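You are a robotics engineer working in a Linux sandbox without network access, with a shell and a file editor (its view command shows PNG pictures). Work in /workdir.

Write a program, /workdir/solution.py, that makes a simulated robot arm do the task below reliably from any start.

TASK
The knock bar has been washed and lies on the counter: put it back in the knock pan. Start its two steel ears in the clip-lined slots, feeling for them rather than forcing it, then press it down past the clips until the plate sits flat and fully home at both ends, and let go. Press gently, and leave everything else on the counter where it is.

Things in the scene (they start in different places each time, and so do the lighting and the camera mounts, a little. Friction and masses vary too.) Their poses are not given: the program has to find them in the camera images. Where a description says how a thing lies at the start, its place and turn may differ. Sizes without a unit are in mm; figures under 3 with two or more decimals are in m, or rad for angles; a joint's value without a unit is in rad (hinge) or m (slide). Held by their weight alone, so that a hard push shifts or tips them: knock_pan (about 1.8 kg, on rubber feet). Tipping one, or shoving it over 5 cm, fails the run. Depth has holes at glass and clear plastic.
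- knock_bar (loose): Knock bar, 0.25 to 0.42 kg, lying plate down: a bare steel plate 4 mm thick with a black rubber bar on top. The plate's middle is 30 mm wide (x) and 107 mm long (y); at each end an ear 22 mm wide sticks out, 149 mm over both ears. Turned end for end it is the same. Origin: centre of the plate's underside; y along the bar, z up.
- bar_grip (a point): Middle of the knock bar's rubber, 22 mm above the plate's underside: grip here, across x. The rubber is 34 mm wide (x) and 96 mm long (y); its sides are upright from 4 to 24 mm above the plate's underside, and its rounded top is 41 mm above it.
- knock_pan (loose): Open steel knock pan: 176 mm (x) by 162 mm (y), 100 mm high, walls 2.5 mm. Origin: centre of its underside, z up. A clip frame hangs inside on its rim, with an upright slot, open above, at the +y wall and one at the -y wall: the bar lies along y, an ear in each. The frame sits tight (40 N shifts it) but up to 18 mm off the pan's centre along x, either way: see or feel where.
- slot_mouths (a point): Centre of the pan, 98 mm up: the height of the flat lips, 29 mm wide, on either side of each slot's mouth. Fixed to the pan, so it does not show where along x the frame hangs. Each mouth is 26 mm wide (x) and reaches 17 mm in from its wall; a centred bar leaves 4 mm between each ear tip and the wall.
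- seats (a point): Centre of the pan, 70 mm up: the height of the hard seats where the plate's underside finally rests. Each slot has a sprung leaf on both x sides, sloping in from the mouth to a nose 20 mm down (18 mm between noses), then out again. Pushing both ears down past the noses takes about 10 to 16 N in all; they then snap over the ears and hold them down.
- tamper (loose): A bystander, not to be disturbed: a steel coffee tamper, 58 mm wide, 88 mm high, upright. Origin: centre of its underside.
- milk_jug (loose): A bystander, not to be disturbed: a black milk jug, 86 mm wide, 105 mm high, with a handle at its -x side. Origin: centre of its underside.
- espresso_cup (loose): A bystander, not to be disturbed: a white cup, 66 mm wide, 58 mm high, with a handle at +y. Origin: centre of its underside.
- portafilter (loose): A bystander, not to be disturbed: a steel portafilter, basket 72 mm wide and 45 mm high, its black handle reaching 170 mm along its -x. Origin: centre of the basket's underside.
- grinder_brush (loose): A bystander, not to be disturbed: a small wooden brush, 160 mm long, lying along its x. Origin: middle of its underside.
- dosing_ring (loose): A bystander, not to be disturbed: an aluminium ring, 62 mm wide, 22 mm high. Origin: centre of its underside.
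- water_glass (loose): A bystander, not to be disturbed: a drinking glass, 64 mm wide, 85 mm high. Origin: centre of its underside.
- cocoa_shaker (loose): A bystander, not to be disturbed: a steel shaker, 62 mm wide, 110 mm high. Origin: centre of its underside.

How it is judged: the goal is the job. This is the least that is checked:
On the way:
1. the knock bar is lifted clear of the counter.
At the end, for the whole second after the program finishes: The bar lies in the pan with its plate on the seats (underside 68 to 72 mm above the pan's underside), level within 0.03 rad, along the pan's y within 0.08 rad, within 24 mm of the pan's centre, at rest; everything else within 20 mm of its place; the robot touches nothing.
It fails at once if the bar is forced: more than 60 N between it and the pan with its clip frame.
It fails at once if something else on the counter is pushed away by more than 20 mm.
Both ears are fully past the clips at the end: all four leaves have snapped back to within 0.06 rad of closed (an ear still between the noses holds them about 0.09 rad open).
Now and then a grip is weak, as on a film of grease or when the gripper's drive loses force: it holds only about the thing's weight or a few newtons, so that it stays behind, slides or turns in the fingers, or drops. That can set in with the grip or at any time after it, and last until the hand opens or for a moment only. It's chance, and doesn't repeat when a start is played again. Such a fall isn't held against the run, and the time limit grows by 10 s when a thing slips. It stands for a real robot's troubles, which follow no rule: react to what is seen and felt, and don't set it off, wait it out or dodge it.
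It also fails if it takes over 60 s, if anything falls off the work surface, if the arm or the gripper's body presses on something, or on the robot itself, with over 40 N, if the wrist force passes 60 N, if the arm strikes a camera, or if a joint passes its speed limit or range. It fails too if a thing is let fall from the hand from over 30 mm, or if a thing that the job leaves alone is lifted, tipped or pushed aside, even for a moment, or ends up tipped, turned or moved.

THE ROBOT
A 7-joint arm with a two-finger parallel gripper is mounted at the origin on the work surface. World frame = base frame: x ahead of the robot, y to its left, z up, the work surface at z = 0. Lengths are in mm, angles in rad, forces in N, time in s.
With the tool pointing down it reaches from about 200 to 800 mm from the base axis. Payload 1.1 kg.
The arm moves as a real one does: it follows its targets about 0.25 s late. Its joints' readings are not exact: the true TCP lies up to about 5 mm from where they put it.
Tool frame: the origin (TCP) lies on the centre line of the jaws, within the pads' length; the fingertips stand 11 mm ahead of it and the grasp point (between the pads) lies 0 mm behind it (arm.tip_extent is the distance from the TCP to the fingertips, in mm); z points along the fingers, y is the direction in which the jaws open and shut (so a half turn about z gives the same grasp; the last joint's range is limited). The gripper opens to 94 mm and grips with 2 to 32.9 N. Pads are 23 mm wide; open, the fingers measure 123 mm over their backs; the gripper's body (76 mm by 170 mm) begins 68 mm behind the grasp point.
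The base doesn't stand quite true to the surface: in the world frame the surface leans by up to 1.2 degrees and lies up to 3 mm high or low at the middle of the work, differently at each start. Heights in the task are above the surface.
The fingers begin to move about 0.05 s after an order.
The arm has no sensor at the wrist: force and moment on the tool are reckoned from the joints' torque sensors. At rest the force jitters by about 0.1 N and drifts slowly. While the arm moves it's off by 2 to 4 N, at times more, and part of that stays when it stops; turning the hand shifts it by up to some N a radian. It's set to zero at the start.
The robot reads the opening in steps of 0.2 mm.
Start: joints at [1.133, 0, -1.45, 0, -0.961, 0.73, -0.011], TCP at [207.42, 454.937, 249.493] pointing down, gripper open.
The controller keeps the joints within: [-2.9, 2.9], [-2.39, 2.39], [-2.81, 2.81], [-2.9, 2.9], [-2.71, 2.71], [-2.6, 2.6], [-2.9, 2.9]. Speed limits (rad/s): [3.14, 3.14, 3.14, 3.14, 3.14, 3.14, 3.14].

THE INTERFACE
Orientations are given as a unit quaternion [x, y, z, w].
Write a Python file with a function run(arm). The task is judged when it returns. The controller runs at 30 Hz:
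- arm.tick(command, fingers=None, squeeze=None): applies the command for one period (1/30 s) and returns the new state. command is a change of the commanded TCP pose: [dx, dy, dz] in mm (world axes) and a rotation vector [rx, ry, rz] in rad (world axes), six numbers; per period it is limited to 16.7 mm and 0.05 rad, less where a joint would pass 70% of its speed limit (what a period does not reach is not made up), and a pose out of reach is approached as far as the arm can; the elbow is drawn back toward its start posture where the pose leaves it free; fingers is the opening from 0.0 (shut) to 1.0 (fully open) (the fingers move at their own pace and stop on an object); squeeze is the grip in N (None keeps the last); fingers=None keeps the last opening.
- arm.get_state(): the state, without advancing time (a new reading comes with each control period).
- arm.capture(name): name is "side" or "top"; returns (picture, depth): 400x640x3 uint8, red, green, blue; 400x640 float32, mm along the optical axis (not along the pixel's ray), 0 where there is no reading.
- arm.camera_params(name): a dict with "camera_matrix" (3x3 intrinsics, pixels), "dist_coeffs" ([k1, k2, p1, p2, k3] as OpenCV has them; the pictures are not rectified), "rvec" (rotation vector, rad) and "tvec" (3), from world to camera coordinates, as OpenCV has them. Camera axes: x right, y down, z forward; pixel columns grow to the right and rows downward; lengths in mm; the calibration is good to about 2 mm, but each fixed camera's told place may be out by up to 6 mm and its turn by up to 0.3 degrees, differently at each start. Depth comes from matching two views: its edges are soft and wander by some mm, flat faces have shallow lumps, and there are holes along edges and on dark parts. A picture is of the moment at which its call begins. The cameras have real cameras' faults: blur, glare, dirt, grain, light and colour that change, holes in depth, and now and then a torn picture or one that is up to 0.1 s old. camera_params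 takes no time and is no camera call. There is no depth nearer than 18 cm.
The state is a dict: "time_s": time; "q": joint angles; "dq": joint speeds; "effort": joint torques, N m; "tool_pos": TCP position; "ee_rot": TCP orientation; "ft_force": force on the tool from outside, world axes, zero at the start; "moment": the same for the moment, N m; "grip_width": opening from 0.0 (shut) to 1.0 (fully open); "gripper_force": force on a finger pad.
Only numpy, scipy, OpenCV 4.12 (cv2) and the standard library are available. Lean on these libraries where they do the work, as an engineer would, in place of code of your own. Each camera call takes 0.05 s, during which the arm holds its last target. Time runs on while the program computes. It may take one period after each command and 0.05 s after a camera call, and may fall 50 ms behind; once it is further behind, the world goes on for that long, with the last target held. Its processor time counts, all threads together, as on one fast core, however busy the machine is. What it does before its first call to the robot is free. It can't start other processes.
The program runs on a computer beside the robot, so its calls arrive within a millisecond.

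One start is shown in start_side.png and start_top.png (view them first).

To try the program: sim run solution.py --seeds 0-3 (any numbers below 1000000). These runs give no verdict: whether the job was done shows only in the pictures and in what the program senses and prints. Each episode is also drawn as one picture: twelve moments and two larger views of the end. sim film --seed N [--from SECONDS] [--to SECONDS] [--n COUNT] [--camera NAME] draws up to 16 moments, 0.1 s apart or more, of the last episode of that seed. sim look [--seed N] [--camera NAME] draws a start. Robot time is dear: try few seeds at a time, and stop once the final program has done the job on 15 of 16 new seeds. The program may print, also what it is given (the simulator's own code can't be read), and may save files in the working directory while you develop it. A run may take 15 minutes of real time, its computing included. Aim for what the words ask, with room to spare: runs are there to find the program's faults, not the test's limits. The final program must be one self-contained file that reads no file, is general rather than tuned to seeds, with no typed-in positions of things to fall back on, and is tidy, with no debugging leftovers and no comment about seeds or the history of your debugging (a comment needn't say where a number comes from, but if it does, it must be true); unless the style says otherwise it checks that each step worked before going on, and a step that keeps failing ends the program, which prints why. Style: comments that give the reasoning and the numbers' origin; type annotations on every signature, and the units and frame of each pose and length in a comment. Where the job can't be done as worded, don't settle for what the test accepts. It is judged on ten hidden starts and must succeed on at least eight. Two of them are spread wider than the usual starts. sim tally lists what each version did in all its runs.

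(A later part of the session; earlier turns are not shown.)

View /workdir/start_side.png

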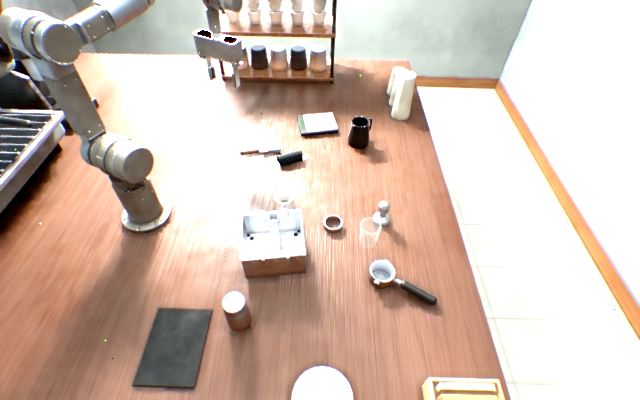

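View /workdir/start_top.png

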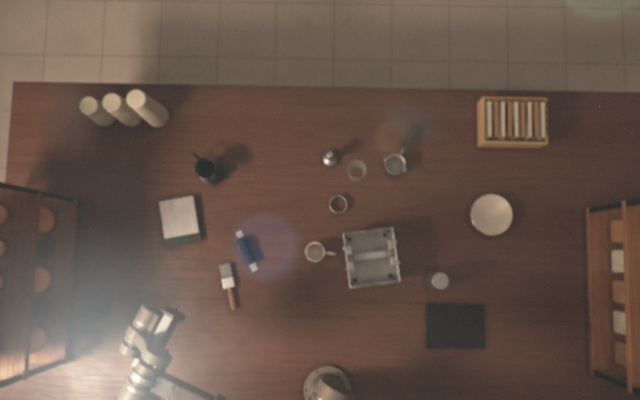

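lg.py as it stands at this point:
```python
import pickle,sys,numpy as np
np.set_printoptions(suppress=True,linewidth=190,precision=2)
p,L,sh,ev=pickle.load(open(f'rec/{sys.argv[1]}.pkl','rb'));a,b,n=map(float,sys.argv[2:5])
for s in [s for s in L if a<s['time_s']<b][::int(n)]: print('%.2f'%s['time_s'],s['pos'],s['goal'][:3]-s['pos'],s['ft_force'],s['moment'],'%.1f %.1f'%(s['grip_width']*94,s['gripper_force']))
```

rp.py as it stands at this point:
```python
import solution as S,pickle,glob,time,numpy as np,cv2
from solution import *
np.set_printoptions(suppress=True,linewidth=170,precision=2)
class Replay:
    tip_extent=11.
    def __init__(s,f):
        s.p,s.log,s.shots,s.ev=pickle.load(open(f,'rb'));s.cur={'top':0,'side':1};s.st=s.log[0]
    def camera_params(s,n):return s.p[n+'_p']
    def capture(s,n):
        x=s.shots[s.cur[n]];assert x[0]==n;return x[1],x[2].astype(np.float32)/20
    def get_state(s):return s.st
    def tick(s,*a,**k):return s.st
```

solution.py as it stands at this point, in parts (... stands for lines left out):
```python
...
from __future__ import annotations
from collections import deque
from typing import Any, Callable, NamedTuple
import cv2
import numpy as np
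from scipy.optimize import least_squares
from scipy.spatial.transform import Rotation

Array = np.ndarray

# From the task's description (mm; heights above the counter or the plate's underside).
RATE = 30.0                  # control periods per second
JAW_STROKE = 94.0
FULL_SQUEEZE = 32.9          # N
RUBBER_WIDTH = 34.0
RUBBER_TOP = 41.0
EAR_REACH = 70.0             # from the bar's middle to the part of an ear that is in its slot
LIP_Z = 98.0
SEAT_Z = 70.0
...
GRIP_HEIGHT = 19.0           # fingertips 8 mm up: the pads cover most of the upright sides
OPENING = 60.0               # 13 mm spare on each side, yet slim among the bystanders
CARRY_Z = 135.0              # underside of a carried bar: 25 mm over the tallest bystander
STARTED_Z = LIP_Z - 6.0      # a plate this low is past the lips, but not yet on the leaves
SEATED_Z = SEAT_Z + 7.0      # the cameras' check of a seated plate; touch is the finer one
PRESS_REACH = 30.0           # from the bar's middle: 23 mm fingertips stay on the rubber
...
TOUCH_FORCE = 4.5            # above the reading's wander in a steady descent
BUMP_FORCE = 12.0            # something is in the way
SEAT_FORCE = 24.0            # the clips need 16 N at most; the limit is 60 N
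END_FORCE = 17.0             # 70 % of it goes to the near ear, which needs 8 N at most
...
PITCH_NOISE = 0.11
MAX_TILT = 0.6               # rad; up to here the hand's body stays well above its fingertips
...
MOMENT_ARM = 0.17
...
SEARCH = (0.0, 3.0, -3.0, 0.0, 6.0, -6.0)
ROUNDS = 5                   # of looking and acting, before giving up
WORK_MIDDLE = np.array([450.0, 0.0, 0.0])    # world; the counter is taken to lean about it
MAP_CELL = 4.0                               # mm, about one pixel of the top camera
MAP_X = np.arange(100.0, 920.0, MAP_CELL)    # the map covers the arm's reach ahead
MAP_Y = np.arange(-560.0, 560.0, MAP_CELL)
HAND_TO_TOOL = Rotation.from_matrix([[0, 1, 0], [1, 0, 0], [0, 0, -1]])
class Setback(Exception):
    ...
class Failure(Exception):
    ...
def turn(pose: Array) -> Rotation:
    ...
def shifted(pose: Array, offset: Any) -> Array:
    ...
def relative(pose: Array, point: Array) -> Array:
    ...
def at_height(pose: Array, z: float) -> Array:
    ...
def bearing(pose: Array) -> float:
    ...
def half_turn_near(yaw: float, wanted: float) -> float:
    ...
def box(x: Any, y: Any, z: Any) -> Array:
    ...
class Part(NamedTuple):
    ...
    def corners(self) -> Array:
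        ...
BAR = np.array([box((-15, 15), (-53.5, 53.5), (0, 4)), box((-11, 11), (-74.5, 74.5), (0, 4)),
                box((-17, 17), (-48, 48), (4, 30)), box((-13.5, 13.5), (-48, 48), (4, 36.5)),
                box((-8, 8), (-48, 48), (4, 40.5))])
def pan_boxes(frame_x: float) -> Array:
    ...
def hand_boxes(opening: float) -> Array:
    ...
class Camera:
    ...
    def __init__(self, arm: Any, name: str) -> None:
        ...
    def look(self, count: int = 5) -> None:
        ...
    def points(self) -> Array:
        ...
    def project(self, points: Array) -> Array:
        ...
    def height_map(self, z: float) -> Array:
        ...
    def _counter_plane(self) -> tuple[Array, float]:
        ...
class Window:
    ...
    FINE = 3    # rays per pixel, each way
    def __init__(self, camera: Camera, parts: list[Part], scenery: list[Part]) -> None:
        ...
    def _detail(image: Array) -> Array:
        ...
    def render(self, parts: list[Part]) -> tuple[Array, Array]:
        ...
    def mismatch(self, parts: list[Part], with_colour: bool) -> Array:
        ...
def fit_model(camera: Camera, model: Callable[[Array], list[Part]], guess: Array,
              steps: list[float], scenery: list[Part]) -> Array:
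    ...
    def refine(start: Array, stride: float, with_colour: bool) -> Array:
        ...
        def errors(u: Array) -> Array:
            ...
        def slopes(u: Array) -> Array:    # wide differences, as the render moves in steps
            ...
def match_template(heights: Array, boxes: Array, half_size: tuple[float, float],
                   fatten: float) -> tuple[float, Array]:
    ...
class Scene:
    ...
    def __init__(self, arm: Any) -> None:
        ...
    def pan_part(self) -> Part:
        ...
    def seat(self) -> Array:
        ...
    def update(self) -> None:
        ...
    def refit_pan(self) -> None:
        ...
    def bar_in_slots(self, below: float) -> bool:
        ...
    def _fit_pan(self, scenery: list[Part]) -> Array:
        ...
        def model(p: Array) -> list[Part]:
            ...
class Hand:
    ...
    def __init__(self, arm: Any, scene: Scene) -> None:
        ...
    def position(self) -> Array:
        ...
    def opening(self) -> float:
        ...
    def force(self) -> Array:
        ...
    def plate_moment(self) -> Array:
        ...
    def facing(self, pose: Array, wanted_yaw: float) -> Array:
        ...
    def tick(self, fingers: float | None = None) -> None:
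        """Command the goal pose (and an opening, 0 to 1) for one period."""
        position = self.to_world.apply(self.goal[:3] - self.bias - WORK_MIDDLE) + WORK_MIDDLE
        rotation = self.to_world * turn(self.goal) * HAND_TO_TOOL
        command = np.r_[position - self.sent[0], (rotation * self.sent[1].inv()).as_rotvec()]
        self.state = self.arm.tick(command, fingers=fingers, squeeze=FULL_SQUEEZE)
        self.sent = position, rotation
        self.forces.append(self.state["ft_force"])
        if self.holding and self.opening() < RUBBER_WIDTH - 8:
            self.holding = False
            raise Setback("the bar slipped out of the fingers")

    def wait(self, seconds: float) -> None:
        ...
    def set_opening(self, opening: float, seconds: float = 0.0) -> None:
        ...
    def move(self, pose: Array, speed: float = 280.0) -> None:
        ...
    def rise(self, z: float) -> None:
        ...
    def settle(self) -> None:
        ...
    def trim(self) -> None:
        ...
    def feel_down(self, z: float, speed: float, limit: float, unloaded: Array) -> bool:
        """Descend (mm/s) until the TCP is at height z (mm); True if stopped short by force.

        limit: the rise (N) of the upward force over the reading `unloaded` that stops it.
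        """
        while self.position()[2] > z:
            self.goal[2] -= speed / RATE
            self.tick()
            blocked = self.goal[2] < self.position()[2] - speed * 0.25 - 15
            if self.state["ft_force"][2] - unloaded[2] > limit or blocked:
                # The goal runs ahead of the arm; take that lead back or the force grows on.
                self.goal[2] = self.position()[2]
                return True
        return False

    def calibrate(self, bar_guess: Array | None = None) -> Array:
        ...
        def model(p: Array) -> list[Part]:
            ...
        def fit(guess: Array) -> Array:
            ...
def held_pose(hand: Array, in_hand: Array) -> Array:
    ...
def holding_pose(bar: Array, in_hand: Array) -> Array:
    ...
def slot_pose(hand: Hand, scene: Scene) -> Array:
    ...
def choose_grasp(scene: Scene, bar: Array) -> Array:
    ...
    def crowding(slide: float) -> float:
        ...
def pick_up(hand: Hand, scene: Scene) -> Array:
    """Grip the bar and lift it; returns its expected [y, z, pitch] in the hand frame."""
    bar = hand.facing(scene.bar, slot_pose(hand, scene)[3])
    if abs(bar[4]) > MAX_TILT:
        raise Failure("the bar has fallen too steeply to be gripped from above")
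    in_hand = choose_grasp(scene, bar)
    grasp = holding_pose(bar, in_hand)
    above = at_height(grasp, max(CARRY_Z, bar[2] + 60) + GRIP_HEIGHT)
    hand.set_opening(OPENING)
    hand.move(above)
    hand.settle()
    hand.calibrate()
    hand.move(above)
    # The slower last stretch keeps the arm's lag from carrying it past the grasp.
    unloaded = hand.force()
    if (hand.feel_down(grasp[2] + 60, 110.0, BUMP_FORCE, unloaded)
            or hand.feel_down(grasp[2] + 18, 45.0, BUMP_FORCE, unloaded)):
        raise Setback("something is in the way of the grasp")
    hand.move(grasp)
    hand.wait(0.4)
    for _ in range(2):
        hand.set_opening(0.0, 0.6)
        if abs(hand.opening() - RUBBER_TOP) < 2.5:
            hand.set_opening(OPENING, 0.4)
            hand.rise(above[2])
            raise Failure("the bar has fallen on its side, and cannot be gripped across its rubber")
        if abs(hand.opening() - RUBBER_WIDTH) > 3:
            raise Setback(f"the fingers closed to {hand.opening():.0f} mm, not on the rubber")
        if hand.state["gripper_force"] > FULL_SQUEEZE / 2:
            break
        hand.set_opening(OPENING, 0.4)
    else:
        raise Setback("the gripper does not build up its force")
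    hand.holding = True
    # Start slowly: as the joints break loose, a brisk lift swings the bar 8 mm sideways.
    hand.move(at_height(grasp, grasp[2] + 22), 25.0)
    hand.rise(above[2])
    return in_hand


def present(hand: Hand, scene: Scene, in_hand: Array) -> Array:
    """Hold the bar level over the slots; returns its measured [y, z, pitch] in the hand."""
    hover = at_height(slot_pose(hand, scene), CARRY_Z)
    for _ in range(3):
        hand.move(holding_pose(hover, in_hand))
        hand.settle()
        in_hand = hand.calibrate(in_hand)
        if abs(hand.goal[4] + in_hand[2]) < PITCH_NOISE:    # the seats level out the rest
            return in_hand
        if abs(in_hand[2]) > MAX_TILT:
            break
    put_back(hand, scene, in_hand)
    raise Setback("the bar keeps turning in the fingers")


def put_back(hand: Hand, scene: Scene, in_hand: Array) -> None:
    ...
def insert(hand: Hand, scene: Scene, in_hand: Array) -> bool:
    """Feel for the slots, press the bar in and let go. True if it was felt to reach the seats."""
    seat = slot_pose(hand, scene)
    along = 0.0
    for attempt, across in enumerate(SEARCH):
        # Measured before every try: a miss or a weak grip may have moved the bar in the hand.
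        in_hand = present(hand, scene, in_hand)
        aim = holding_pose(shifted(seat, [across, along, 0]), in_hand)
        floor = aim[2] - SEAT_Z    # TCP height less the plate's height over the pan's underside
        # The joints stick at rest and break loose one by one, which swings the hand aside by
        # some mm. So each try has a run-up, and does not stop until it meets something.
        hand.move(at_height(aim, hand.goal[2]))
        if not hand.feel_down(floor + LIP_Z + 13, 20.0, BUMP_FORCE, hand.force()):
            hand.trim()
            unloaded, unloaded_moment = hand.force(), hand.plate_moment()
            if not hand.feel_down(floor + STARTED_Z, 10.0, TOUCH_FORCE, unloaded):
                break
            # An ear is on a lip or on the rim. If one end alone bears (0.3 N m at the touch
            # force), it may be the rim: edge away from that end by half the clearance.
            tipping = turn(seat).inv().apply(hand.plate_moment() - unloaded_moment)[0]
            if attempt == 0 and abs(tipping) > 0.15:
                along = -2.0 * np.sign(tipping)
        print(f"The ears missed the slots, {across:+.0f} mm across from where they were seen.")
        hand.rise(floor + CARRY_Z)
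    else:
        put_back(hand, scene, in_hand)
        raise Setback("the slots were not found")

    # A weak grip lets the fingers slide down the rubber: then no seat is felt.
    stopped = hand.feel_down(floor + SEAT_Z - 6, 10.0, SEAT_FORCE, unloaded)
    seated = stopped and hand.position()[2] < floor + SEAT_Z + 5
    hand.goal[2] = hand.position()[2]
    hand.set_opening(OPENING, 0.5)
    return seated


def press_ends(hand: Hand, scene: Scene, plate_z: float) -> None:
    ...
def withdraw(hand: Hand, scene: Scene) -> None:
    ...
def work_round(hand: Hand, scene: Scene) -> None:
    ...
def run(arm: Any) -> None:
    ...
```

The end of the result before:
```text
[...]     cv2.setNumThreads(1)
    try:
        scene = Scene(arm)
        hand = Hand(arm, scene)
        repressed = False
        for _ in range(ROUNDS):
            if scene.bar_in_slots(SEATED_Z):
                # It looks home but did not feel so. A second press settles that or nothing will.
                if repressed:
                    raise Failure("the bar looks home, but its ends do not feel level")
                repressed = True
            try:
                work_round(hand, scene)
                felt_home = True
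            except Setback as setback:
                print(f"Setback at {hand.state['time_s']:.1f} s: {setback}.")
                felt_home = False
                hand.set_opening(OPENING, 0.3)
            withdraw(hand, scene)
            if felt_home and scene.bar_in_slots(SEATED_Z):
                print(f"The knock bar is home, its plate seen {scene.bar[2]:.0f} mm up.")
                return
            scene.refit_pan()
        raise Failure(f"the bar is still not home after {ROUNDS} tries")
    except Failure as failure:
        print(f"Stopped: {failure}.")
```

```bash
cd /workdir; python3 lg.py 37341 19.5 24 2; sim film --seed 8 --from 9.5 --to 23 --n 12
```

View /workdir/pics/film_25_8.png

```text
19.51 [537.14 -90.44 155.2 ] [ 2.74 -8.72 -1.2 ] [3.84 2.   0.06] [ 0.   -0.04 -0.29] 60.1 0.0
19.57 [538.34 -93.37 155.16] [ 1.53 -5.8  -1.16] [ 4.17  1.63 -0.8 ] [-0.07 -0.02 -0.32] 60.1 0.0
19.64 [539.05 -95.24 155.18] [ 0.82 -3.92 -1.18] [ 3.63  2.6  -0.63] [-0.06 -0.03 -0.27] 60.1 0.0
19.71 [539.47 -96.45 155.18] [ 0.41 -2.72 -1.18] [ 2.66  2.48 -0.22] [-0.   -0.02 -0.2 ] 60.1 0.0
19.77 [539.7  -97.25 155.14] [ 0.18 -1.91 -1.14] [ 3.01  2.12 -0.43] [-0.03 -0.03 -0.21] 60.1 0.0
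19.84 [539.84 -97.77 155.07] [ 0.04 -1.39 -1.07] [ 2.82  2.12 -0.64] [-0.04 -0.   -0.21] 60.1 0.0
19.91 [539.92 -98.11 155.01] [-0.05 -1.05 -1.01] [ 2.39  2.05 -0.39] [-0.02 -0.02 -0.18] 60.1 0.0
20.34 [540.71 -99.   154.8 ] [-0.22 -0.41 -0.84] [ 2.1   1.89 -0.61] [-0.04 -0.02 -0.17] 60.1 0.0
20.41 [540.71 -99.02 154.8 ] [-0.36 -0.33 -0.83] [ 2.19  1.83 -0.71] [-0.07 -0.   -0.17] 60.1 0.0
20.48 [540.71 -99.03 154.8 ] [-0.57 -0.24 -0.82] [ 2.12  1.65 -0.69] [-0.07 -0.   -0.16] 60.1 0.0
20.54 [540.71 -99.03 154.81] [-0.76 -0.16 -0.81] [ 2.15  1.75 -0.69] [-0.07 -0.03 -0.17] 60.1 0.0
20.61 [540.7  -99.04 154.8 ] [-0.83 -0.12 -0.8 ] [ 2.15  1.83 -0.76] [-0.07 -0.01 -0.18] 60.1 0.0
20.68 [540.71 -99.03 154.79] [-0.84 -0.13 -8.13] [ 2.21  1.85 -0.81] [-0.07  0.01 -0.17] 60.1 0.0
20.74 [540.71 -99.04 154.81] [ -0.84  -0.12 -15.48] [ 2.01  1.9  -0.81] [-0.06 -0.02 -0.17] 60.1 0.0
20.81 [541.46 -99.16 154.75] [ -1.59   0.   -22.75] [ 1.47  1.79 -0.09] [-0.02  0.03 -0.15] 60.1 0.0
20.88 [543.48 -99.54 152.58] [ -3.61   0.38 -27.91] [3.22 1.18 0.93] [-0.01 -0.02 -0.24] 60.1 0.0
20.94 [543.27 -99.47 146.58] [ -3.4    0.31 -29.25] [3.8  1.36 0.65] [ 0.02 -0.03 -0.29] 60.1 0.0
21.01 [542.14 -99.23 138.71] [ -2.26   0.07 -26.54] [2.91 0.39 1.09] [ 0.08 -0.03 -0.24] 60.1 0.0
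21.07 [541.23 -99.04 130.58] [-1.35 -0.12  8.13] [2.96 0.58 0.36] [ 0.04 -0.01 -0.26] 60.1 0.0
21.14 [539.76 -98.75 124.59] [ 0.11 -0.41 14.12] [ 3.66 -0.37 -1.4 ] [-0.03 -0.01 -0.34] 60.1 0.0
21.21 [539.46 -98.71 124.06] [ 0.41 -0.45 14.64] [ 4.13 -0.7   0.12] [-0.04 -0.08 -0.32] 60.1 0.0
21.27 [539.44 -98.7  124.04] [ 0.43 -0.46 14.66] [ 4.06 -0.65 -0.45] [-0.08 -0.02 -0.35] 60.1 0.0
21.34 [539.42 -98.69 124.01] [ 0.46 -0.47 14.69] [ 3.84 -0.25 -0.43] [-0.07 -0.01 -0.33] 60.1 0.0
21.41 [539.1  -98.64 123.99] [ 0.77 -0.52 19.55] [ 4.06 -0.26 -0.68] [-0.08 -0.02 -0.35] 60.1 0.0
21.48 [538.72 -98.57 124.03] [ 1.16 -0.59 31.74] [ 3.96  0.28 -1.18] [-0.08 -0.03 -0.35] 60.1 0.0
21.54 [538.51 -98.55 125.71] [ 1.36 -0.62 43.97] [ 4.43 -0.2  -2.75] [-0.18 -0.01 -0.38] 60.1 0.0
21.61 [538.23 -98.54 131.53] [ 1.65 -0.62 47.22] [ 2.64 -0.36 -2.41] [-0.12  0.03 -0.26] 60.1 0.0
21.68 [538.93 -98.71 141.46] [ 0.94 -0.46 38.54] [ 2.84  0.75 -0.33] [ 0.01  0.   -0.23] 60.1 0.0
21.74 [540.28 -99.   152.61] [-0.4  -0.16 27.39] [3.79 1.02 1.68] [ 0.11 -0.03 -0.31] 60.1 0.0
21.81 [541.3  -99.23 161.34] [-1.42  0.07 18.66] [4.64 1.01 0.35] [-0.04 -0.01 -0.36] 60.1 0.0
21.88 [541.35 -99.26 166.32] [-1.48  0.1  13.68] [3.05 0.46 0.35] [-0.02 -0.02 -0.25] 60.1 0.0
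21.94 [540.87 -99.17 168.5 ] [-0.99  0.01 11.5 ] [ 2.57 -1.02  0.43] [ 0.01 -0.03 -0.24] 60.1 0.0
22.01 [540.36 -99.11 169.33] [-0.49 -0.05 10.67] [ 3.2  -0.67  0.12] [-0.01 -0.01 -0.25] 60.1 0.0
22.07 [540.03 -99.05 169.67] [-0.15 -0.11 10.33] [ 2.88 -0.74  0.02] [-0.01  0.   -0.27] 60.1 0.0
22.14 [539.91 -99.05 169.95] [-0.04 -0.12 10.05] [ 2.44 -0.87  0.32] [ 0.03 -0.02 -0.21] 60.1 0.0
22.21 [539.91 -99.04 170.21] [-0.03 -0.12  9.79] [ 2.47 -1.18  0.36] [ 0.03 -0.03 -0.24] 60.1 0.0
22.27 [539.93 -99.04 170.42] [-0.05 -0.12  9.58] [ 2.37 -0.69  0.43] [ 0.04 -0.01 -0.21] 60.1 0.0
22.34 [539.96 -99.05 170.61] [-0.08 -0.11  9.39] [ 2.41 -0.63  0.12] [ 0.02 -0.03 -0.2 ] 60.1 0.0
22.41 [539.98 -99.05 170.72] [-0.1  -0.11  9.28] [ 2.6  -0.48 -0.06] [-0.01 -0.   -0.24] 60.1 0.0
22.48 [540.01 -99.04 170.8 ] [-0.13 -0.12  9.2 ] [ 2.75 -0.34 -0.06] [-0.02 -0.02 -0.23] 60.1 0.0
22.54 [540.   -99.06 170.84] [-0.12 -0.1   9.16] [ 2.73 -0.35 -0.24] [-0.01 -0.03 -0.22] 60.1 0.0
22.61 [540.   -99.05 170.87] [-0.12 -0.11  9.13] [ 2.81 -0.55 -0.08] [-0.01 -0.02 -0.25] 60.1 0.0
picture: /workdir/pics/part_2_8.png
```

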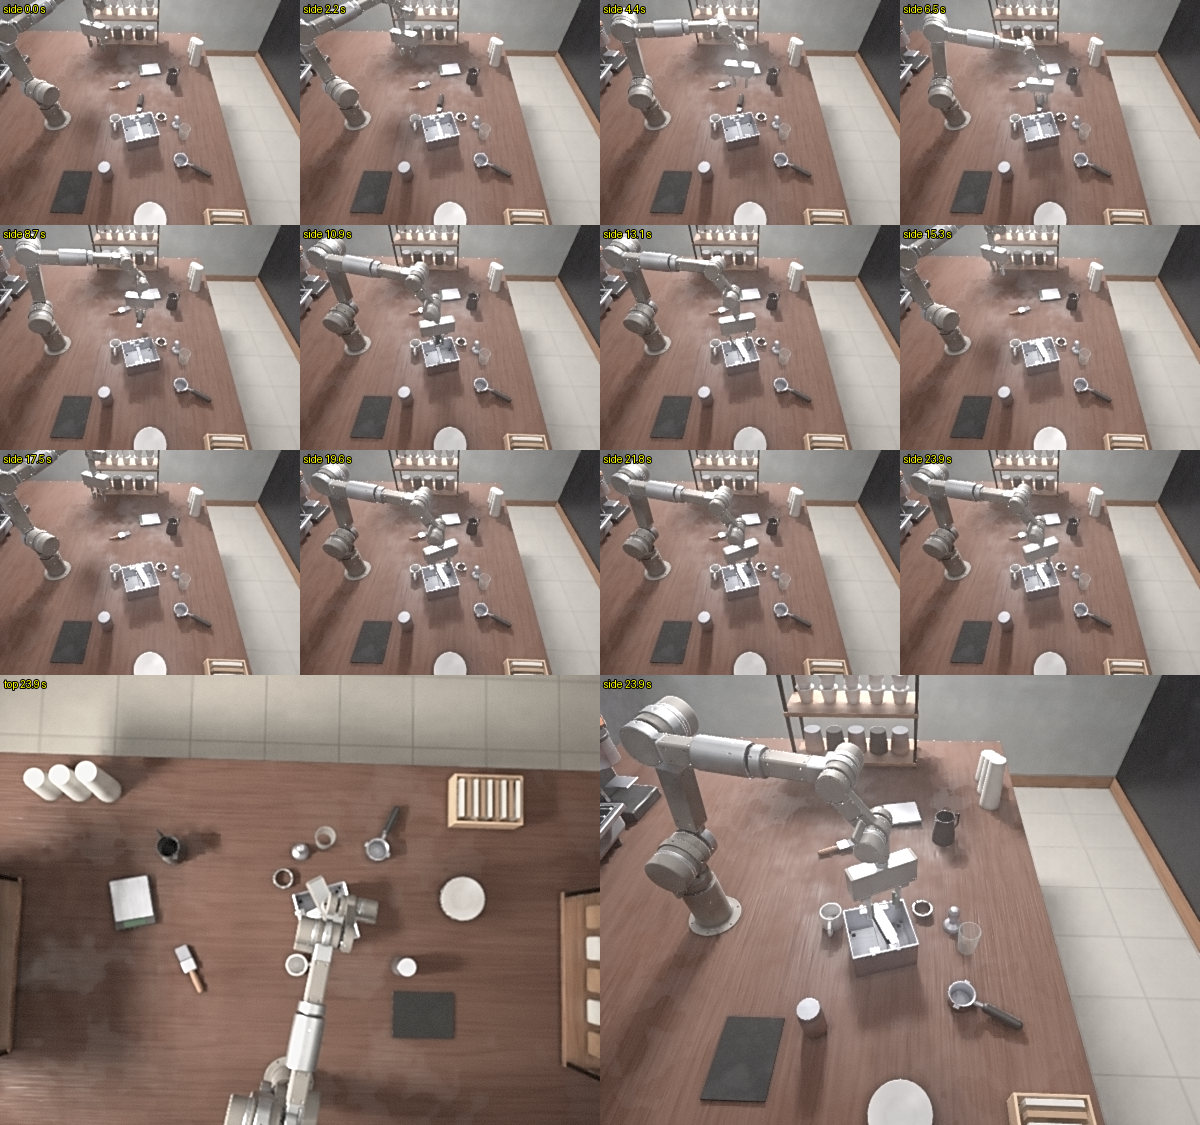

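```bash
cd /workdir; cat > ed5.py <<'E'
s=open('solution.py').read()
def R(a,b):
    global s
    assert s.count(a)==1,a
    s=s.replace(a,b)
R('''        command = np.r_[position - self.sent[0], (rotation * self.sent[1].inv()).as_rotvec()]
        self.state = self.arm.tick(command, fingers=fingers, squeeze=FULL_SQUEEZE)
        self.sent = position, rotation
''','''        command = np.r_[position - self.sent[0], (rotation * self.sent[1].inv()).as_rotvec()]
        # The controller drops what exceeds 16.7 mm or 0.05 rad, so leave that for the next period.
        command /= max(1, np.linalg.norm(command[:3]) / 16, np.linalg.norm(command[3:]) / 0.048)
        self.state = self.arm.tick(command, fingers=fingers, squeeze=FULL_SQUEEZE)
        self.sent = self.sent[0] + command[:3], Rotation.from_rotvec(command[3:]) * self.sent[1]
''')
R('''            blocked = self.goal[2] < self.position()[2] - speed * 0.25 - 15
            if self.state["ft_force"][2] - unloaded[2] > limit or blocked:''','''            if self.position()[2] - self.goal[2] > 50:    # the lag is 30 mm at the fastest
                self.goal[2] = self.position()[2]
                raise Failure("the arm does not follow its target down")
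            if self.state["ft_force"][2] - unloaded[2] > limit:''')
R('''        in_hand = hand.calibrate(in_hand)
''','''        seen = hand.calibrate(in_hand)
        if abs(seen[0]) > 45 or not -45 < seen[1] < 0:
            break    # the pads would not be on the rubber: the bar has turned beyond recognition
        in_hand = seen
''')
R('''    hand.goal[2] = hand.position()[2]
    hand.set_opening(OPENING, 0.5)
    return''','''    hand.goal[2] = hand.position()[2]    # stop, also where no force did
    hand.set_opening(OPENING, 0.5)
    return''')
R('''Failure("the bar has fallen on its side, and cannot be gripped across its rubber")''','''Failure("the bar lies on its side, where its rubber cannot be gripped")''')
R("# From the task's description (mm; heights above the counter or the plate's underside).","# From the task's description (mm; heights above the pan's or the plate's underside).")
open('solution.py','w').write(s)
E
python3 ed5.py; sim run solution.py --seeds 100-107
```

```text
seed 100: ran (32.07 s, 2.4 s of it while the program computed)
  peaks (forces smoothed over 0.04 s; joint_speed as a share of its limit): {'wrist_N': 25.69, 'joint_speed': 0.55}
  printed:
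    Pressed both ends: felt +0.3 and +0.0 mm from the seats' height.
    The knock bar is home, its plate seen 68 mm up.
seed 101: ran (30.98 s, 1.75 s of it while the program computed)
  peaks (forces smoothed over 0.04 s; joint_speed as a share of its limit): {'wrist_N': 23.31, 'joint_speed': 0.45}
  printed:
    Pressed both ends: felt +0.9 and +0.7 mm from the seats' height.
    The knock bar is home, its plate seen 70 mm up.
seed 102: ran (31.07 s, 2.4 s of it while the program computed)
  peaks (forces smoothed over 0.04 s; joint_speed as a share of its limit): {'wrist_N': 22.9, 'joint_speed': 0.53}
  printed:
    Pressed both ends: felt +1.4 and +1.3 mm from the seats' height.
    The knock bar is home, its plate seen 68 mm up.
seed 103: stopped at 60.00 s: out of time (60.0 s, 5.74 s of it while the program computed)
  peaks (forces smoothed over 0.04 s; joint_speed as a share of its limit): {'wrist_N': 54.85, 'joint_speed': 0.51}
  printed:
    The ears missed the slots, +0 mm across from where they were seen.
    Setback at 25.7 s: the bar was not felt to reach the seats.
    Pressed both ends: felt -0.8 and -0.6 mm from the seats' height.
seed 104: ran (32.4 s, 2.6 s of it while the program computed)
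  peaks (forces smoothed over 0.04 s; joint_speed as a share of its limit): {'wrist_N': 24.03, 'joint_speed': 0.53}
  printed:
    Pressed both ends: felt -0.8 and -1.1 mm from the seats' height.
    The knock bar is home, its plate seen 70 mm up.
seed 105: ran (44.02 s, 2.97 s of it while the program computed)
  peaks (forces smoothed over 0.04 s; joint_speed as a share of its limit): {'wrist_N': 25.0, 'joint_speed': 0.48}
  printed:
    Setback at 8.3 s: the bar slipped out of the fingers.
    Pressed both ends: felt +0.8 and +0.7 mm from the seats' height.
    The knock bar is home, its plate seen 70 mm up.
seed 106: ran (32.96 s, 2.29 s of it while the program computed)
  peaks (forces smoothed over 0.04 s; joint_speed as a share of its limit): {'wrist_N': 20.7, 'joint_speed': 0.35}
  printed:
    Pressed both ends: felt -0.5 and -0.7 mm from the seats' height.
    The knock bar is home, its plate seen 70 mm up.
seed 107: ran (32.98 s, 2.12 s of it while the program computed)
  peaks (forces smoothed over 0.04 s; joint_speed as a share of its limit): {'wrist_N': 25.28, 'joint_speed': 0.53}
  printed:
    Pressed both ends: felt +1.2 and +0.8 mm from the seats' height.
    The knock bar is home, its plate seen 69 mm up.
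seed 100 drawn, picture: /workdir/pics/film_33_100.png
seed 101 drawn, picture: /workdir/pics/film_33_101.png
seed 102 drawn, picture: /workdir/pics/film_33_102.png
seed 103 drawn, picture: /workdir/pics/film_33_103.png
seed 104 drawn, picture: /workdir/pics/film_33_104.png
seed 105 drawn, picture: /workdir/pics/film_33_105.png
seed 106 drawn, picture: /workdir/pics/film_33_106.png
seed 107 drawn, picture: /workdir/pics/film_33_107.png
8 run
```

```bash
cd /workdir; sim film --seed 103 --from 12 --to 44 --n 16; sim tally | tail -2; cp pics/film_33_103.png pics/keep103.png; cat solution.py devtail.py > dev.py; sim run dev.py --seeds 103
```

View /workdir/pics/film_33_103.png

```text
picture: /workdir/pics/part_3_103.png
version 7, dev.py: 1 runs, on seeds 8; peak wrist force 5 N, highest fall 20 mm, largest shift of a thing to be left alone 0 mm
version 8, solution.py as it stands: 8 runs, on seeds 100-107; peak wrist force 55 N, highest fall 0 mm, largest shift of a thing to be left alone 3 mm
seed 103: ran (32.16 s, 2.52 s of it while the program computed)
  peaks (forces smoothed over 0.04 s; joint_speed as a share of its limit): {'wrist_N': 55.97, 'joint_speed': 0.5}
  printed:
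          pan [549.15 282.03   1.63   0.37   0.  ] -3.0 [-10.39  -7.4    0.  ]
      5.5 cal bias [-11.52   1.     0.39] inhand []
     13.7 cal bias [-8.78  1.52  6.33] inhand [ 31.46 -34.09   0.  ]
     20.1 feel True 24.0 rel seat [ -0.73 -31.73  33.55] dF [-6.89 -1.39 24.13]
     23.7 feel True 17.0 rel seat [ -1.01 -30.    52.28] dF [-3.33 -1.51 17.22]
     27.0 feel True 17.0 rel seat [-0.98 29.91 52.37] dF [-4.3  -2.39 18.14]
    Pressed both ends: felt +0.3 and +0.4 mm from the seats' height.
          seen bar [548.82 280.61  69.47  -2.78   0.  ] rel seat [ 2.23 -1.21 -2.16] dyaw -0.001
    The knock bar is home, its plate seen 69 mm up.
    rec 4115
seed 103 drawn, picture: /workdir/pics/film_34_103.png
1 run
```

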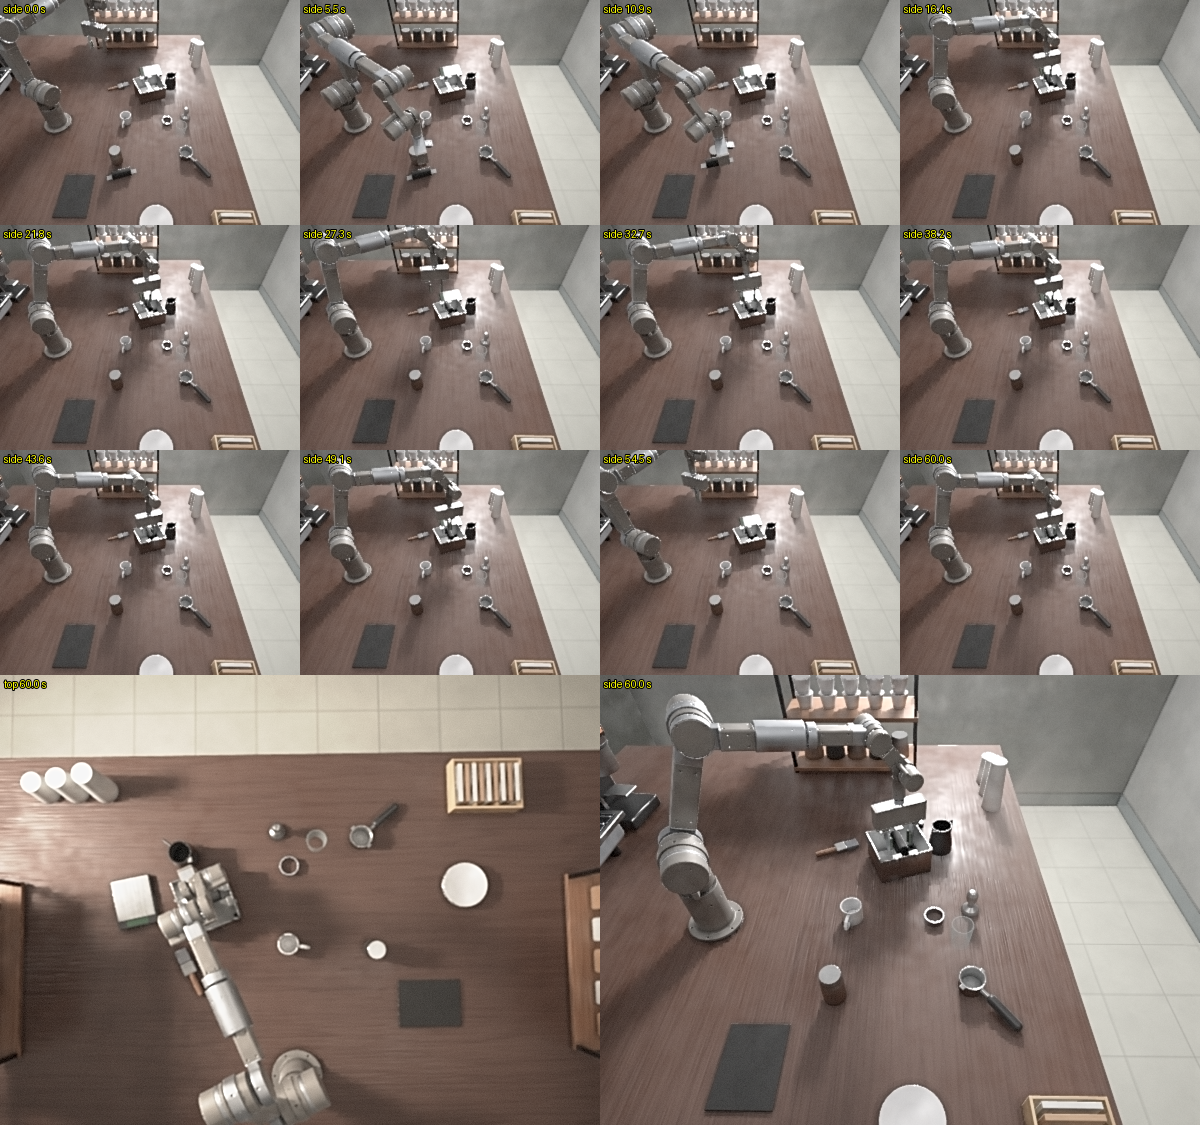

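```bash
cd /workdir; python3 lg.py 4115 6 10 2; cat > t11.py <<'E'
from rp import *
a=Replay('rec/4115.pkl');sc=Scene(a);h=Hand(a,sc);bar=h.facing(sc.bar,slot_pose(h,sc)[3]);print(sc.bar,bar,choose_grasp(sc,bar),sc.disagreement)
P=relative(bar,sc.fixtures.reshape(-1,3));m=(abs(P[:,:2])<160).all(1)&(P[:,2]>100);print(P[m].mean(0),P[m].min(0),P[m].max(0))
ims=[]
for c in (sc.top,sc.side):
    u,v=c.project(sc.bar[:3]).astype(int);ims.append(cv2.resize(c.picture[v-60:v+40,u-50:u+50,::-1].astype(np.uint8),(500,500),interpolation=2))
for i,goal,bias,r in a.ev:
    a.cur['side']=i;h.state=a.shots[i][3];h.bias=bias;sc.side.look();pose=np.r_[h.position(),goal[3:]];c=sc.side
    parts=[Part(hand_boxes(h.opening()),pose)]+([Part(BAR,held_pose(pose,r))] if len(r) else [])
    w=Window(c,parts,[]);d,fa=w.render(parts);H,W=w.depth.shape
    big=cv2.resize(c.picture[w.origin[1]:w.origin[1]+H,w.origin[0]:w.origin[0]+W][...,::-1].astype(np.uint8),None,fx=6,fy=6,interpolation=2);fa=cv2.resize(fa.astype(np.uint8),None,fx=2,fy=2,interpolation=0)
    big[(fa!=np.roll(fa,1,0))|(fa!=np.roll(fa,1,1))]=(0,0,255);ims.append(cv2.resize(big,(400,500),interpolation=3))
cv2.imwrite('pics/a.png',np.hstack(ims))
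E
python3 t11.py
```

View /workdir/pics/a.png

```text
6.03 [ 441.03 -314.3   154.64] [  1.48  -1.64 -15.31] [-0.52 -1.31 -0.1 ] [-0.28  0.08  0.19] 60.1 0.0
6.09 [ 441.67 -314.79  152.63] [  0.85  -1.16 -20.63] [-1.04 -1.47 -1.  ] [-0.4   0.14  0.3 ] 60.1 0.0
6.16 [ 443.25 -315.95  150.21] [ -0.74   0.01 -25.55] [-1.49 -1.79 -0.06] [-0.34  0.28  0.35] 60.1 0.0
6.22 [ 445.31 -317.5   146.51] [ -2.79   1.56 -29.18] [-0.73 -1.98  0.65] [-0.35  0.21  0.32] 60.1 0.0
6.29 [ 445.24 -317.53  139.83] [ -2.72   1.59 -29.83] [-1.85 -1.03  0.21] [-0.21  0.37  0.35] 60.1 0.0
6.36 [ 444.35 -316.97  131.69] [ -1.83   1.03 -29.03] [-0.8  -1.42 -0.09] [-0.26  0.16  0.24] 60.1 0.0
6.42 [ 443.61 -316.54  123.49] [ -1.09   0.6  -28.15] [-0.52 -0.28  0.6 ] [0.02 0.19 0.1 ] 60.1 0.0
6.49 [ 443.19 -316.32  115.62] [ -0.68   0.38 -27.62] [-0.72 -0.88 -0.15] [-0.19  0.16  0.18] 60.1 0.0
6.56 [ 442.95 -316.24  108.02] [ -0.43   0.3  -27.36] [-1.46 -2.82 -0.84] [-0.65  0.23  0.48] 60.1 0.0
6.62 [ 442.8  -316.22  100.55] [ -0.29   0.28 -27.22] [-2.12 -2.73  0.56] [-0.43  0.5   0.53] 60.1 0.0
6.69 [ 442.69 -316.24   93.14] [ -0.18   0.3  -27.14] [-2.19 -2.54 -1.12] [-0.64  0.32  0.54] 60.1 0.0
6.76 [ 442.61 -316.27   85.76] [ -0.09   0.33 -27.09] [-1.58 -2.16 -0.36] [-0.44  0.26  0.41] 60.1 0.0
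6.83 [ 442.53 -316.31   78.37] [ -0.01   0.37 -27.04] [-0.78 -1.53 -0.68] [-0.36  0.09  0.25] 60.1 0.0
6.89 [ 442.46 -316.35   71.  ] [  0.06   0.41 -22.67] [-0.86 -0.96  0.04] [-0.17  0.17  0.19] 60.1 0.0
6.96 [ 442.31 -316.33   63.81] [  0.21   0.39 -18.48] [-0.14 -1.03 -1.02] [-0.29 -0.06  0.13] 60.1 0.0
7.03 [ 442.02 -316.21   57.62] [  0.5    0.26 -15.29] [ 0.19 -1.87 -0.34] [-0.37 -0.02  0.16] 60.1 0.0
7.09 [ 442.1  -316.     52.78] [  0.41   0.05 -13.44] [-0.56 -1.18 -0.06] [-0.25  0.15  0.21] 60.1 0.0
7.16 [ 442.29 -316.02   48.93] [  0.23   0.07 -12.6 ] [-0.03 -0.76  1.12] [0.01 0.16 0.09] 60.1 0.0
7.22 [ 442.43 -316.16   45.59] [  0.09   0.22 -12.26] [-0.01 -1.12 -0.58] [-0.3  -0.04  0.1 ] 60.1 0.0
7.29 [ 442.48 -316.24   42.41] [  0.04   0.29 -12.07] [-0.55 -0.69  0.09] [-0.08  0.15  0.14] 60.1 0.0
7.36 [ 442.48 -316.29   39.29] [  0.03   0.35 -11.96] [ 0.31 -0.99 -0.5 ] [-0.25 -0.07  0.07] 60.1 0.0
7.42 [ 442.45 -316.31   36.18] [  0.07   0.36 -11.84] [-0.6  -0.22  0.24] [-0.03  0.12  0.1 ] 60.1 0.0
7.49 [ 442.58 -316.4    33.84] [ -0.06   0.46 -10.13] [-0.05 -1.41 17.86] [0.78 0.64 0.11] 59.9 8.7
7.56 [ 443.63 -317.14   33.65] [ -1.11   1.2  -11.52] [ 0.55 -1.14 27.52] [1.35 0.85 0.06] 59.9 13.5
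7.62 [ 444.82 -318.01   33.62] [ -2.3    2.06 -13.28] [ 0.97 -0.58 32.92] [ 1.72  0.91 -0.04] 59.9 16.7
7.69 [ 446.   -318.62   33.54] [ -3.48   2.68 -14.38] [ 0.68 -2.11 38.34] [1.66 1.08 0.15] 59.9 20.1
7.76 [ 447.23 -319.21   33.45] [ -4.71   3.27 -14.45] [ 1.59 -2.92 45.2 ] [1.95 1.18 0.11] 59.9 23.4
7.83 [ 448.33 -319.89   33.43] [ -5.81   3.95 -14.43] [ 1.83 -2.78 48.81] [2.13 1.18 0.1 ] 59.9 25.6
7.89 [ 449.14 -320.39   33.42] [ -6.63   4.45 -14.42] [ 2.24 -2.75 51.03] [2.28 1.22 0.05] 59.9 26.8
7.96 [ 449.67 -320.72   33.43] [ -7.15   4.78 -14.43] [ 2.77 -3.62 52.33] [2.2  1.17 0.06] 59.9 27.4
8.03 [ 449.99 -320.94   33.45] [ -7.47   5.   -14.45] [ 2.85 -4.08 52.98] [2.14 1.16 0.09] 59.9 27.7
8.09 [ 450.18 -321.05   33.45] [ -7.66   5.1  -14.45] [ 3.   -4.26 53.95] [2.22 1.23 0.12] 59.9 27.9
8.16 [ 450.28 -321.11   33.45] [ -7.76   5.16 -14.45] [ 3.03 -4.12 54.3 ] [2.25 1.22 0.1 ] 59.9 28.0
8.22 [ 450.53 -321.17   33.37] [ -8.02   5.22 -14.37] [ 3.83 -3.22 50.57] [2.07 1.   0.04] 55.6 26.2
8.29 [ 451.28 -321.28   32.98] [ -8.76   5.34 -13.98] [ 5.62 -2.46 45.85] [ 1.63  0.57 -0.01] 44.2 24.0
8.36 [ 452.17 -322.03   32.53] [ -9.65   6.09 -13.53] [ 4.48 -6.04 43.66] [0.73 0.52 0.01] 33.3 54.4
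8.43 [ 452.33 -322.12   32.54] [ -9.81   6.17 -13.54] [ 3.26 -4.51 48.18] [0.89 0.77 0.11] 32.8 55.2
8.49 [ 452.34 -322.11   32.54] [ -9.82   6.17 -13.54] [ 3.17 -4.47 48.22] [0.88 0.78 0.12] 32.8 55.1
8.56 [ 452.26 -322.17   32.23] [ -9.75   6.23 -13.23] [ 2.79 -6.52 37.97] [0.36 0.5  0.26] 33.0 35.7
8.62 [ 451.84 -322.01   30.76] [ -9.33   6.07 -11.76] [-4.9  -3.08 27.77] [-1.05  0.48  0.34] 33.3 32.9
8.69 [ 451.81 -322.02   30.52] [ -9.29   6.07 -11.52] [-6.58 -3.19 37.06] [-1.09  0.79  0.28] 33.3 32.9
8.76 [ 451.81 -322.02   30.52] [ -9.3    6.08 -11.52] [-6.46 -3.31 36.59] [-1.09  0.77  0.28] 33.3 32.9
8.82 [ 451.81 -322.03   30.52] [ -9.29   6.08 -11.22] [-6.4  -3.26 36.56] [-1.06  0.77  0.27] 33.3 32.9
8.89 [ 451.82 -322.02   30.52] [ -9.3    6.08 -10.35] [-6.35 -3.31 36.61] [-1.09  0.76  0.28] 33.3 32.9
8.96 [ 451.81 -322.02   30.51] [-9.29  6.07 -8.94] [-6.45 -3.31 36.66] [-1.08  0.77  0.27] 33.3 32.9
9.03 [ 451.81 -322.01   30.52] [-9.3   6.07 -7.08] [-6.39 -3.29 36.63] [-1.11  0.79  0.3 ] 33.3 32.9
9.09 [ 451.81 -322.01   30.51] [-9.3   6.07 -4.87] [-6.39 -3.27 36.69] [-1.08  0.76  0.28] 33.3 32.9
9.16 [ 451.82 -322.02   30.52] [-9.3   6.08 -2.43] [-6.39 -3.35 36.65] [-1.05  0.76  0.28] 33.3 32.9
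9.22 [ 451.8  -322.02   30.52] [-9.28  6.07  0.12] [-4.9  -4.31 35.33] [-1.28  0.51  0.26] 33.3 32.9
9.29 [ 451.81 -322.     30.56] [-9.29  6.06  2.6 ] [-2.94 -5.83 29.58] [-1.54  0.17  0.28] 33.3 32.9
9.36 [ 451.74 -321.91   30.64] [-9.23  5.97  4.86] [ 0.2  -6.45 18.24] [-1.7  -0.36  0.41] 33.3 32.9
9.43 [ 450.75 -321.06   30.71] [-8.23  5.12  6.84] [ 1.49 -3.61 12.19] [-1.2  -0.63  0.46] 33.3 32.8
9.49 [ 448.32 -319.29   30.8 ] [-5.81  3.34  8.39] [ 0.58 -2.56  7.53] [-0.88 -0.45  0.36] 33.3 32.8
9.56 [ 445.93 -317.52   30.96] [-3.42  1.58  9.38] [-0.28 -1.14  0.55] [-0.75 -0.43  0.23] 33.3 32.8
9.62 [ 443.72 -315.89   31.13] [-1.21 -0.06  9.8 ] [-1.21 -1.38 -3.42] [-0.54 -0.08  0.32] 33.3 32.8
9.69 [ 441.15 -313.99   31.64] [ 1.37 -1.96  9.88] [-1.84 -1.05 -3.  ] [-0.16  0.27  0.3 ] 33.3 32.8
9.76 [ 440.37 -313.39   33.01] [ 2.15 -2.55 12.66] [-1.71 -2.23 -2.63] [-0.32  0.29  0.43] 33.3 32.8
9.82 [ 440.2  -313.25   34.83] [ 2.31 -2.69 18.85] [-1.59 -2.2  -3.3 ] [-0.41  0.23  0.45] 33.3 32.8
9.89 [ 439.71 -312.84   37.43] [ 2.81 -3.1  27.49] [-2.71 -2.54 -4.56] [-0.58  0.32  0.58] 33.3 32.8
9.96 [ 439.75 -313.27   42.53] [ 2.77 -2.67 36.05] [-2.46 -1.7  -5.01] [-0.43  0.28  0.49] 33.3 32.8
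[ 419.24 -323.03    0.     -1.28    0.  ] [ 419.24 -323.03    0.      1.86   -0.  ] [ 24. -19.   0.] [-10.58  -7.26   0.  ]
[ 83.42   5.62 109.73] [ 62.   -19.49 100.05] [104.28  30.16 117.45]
```

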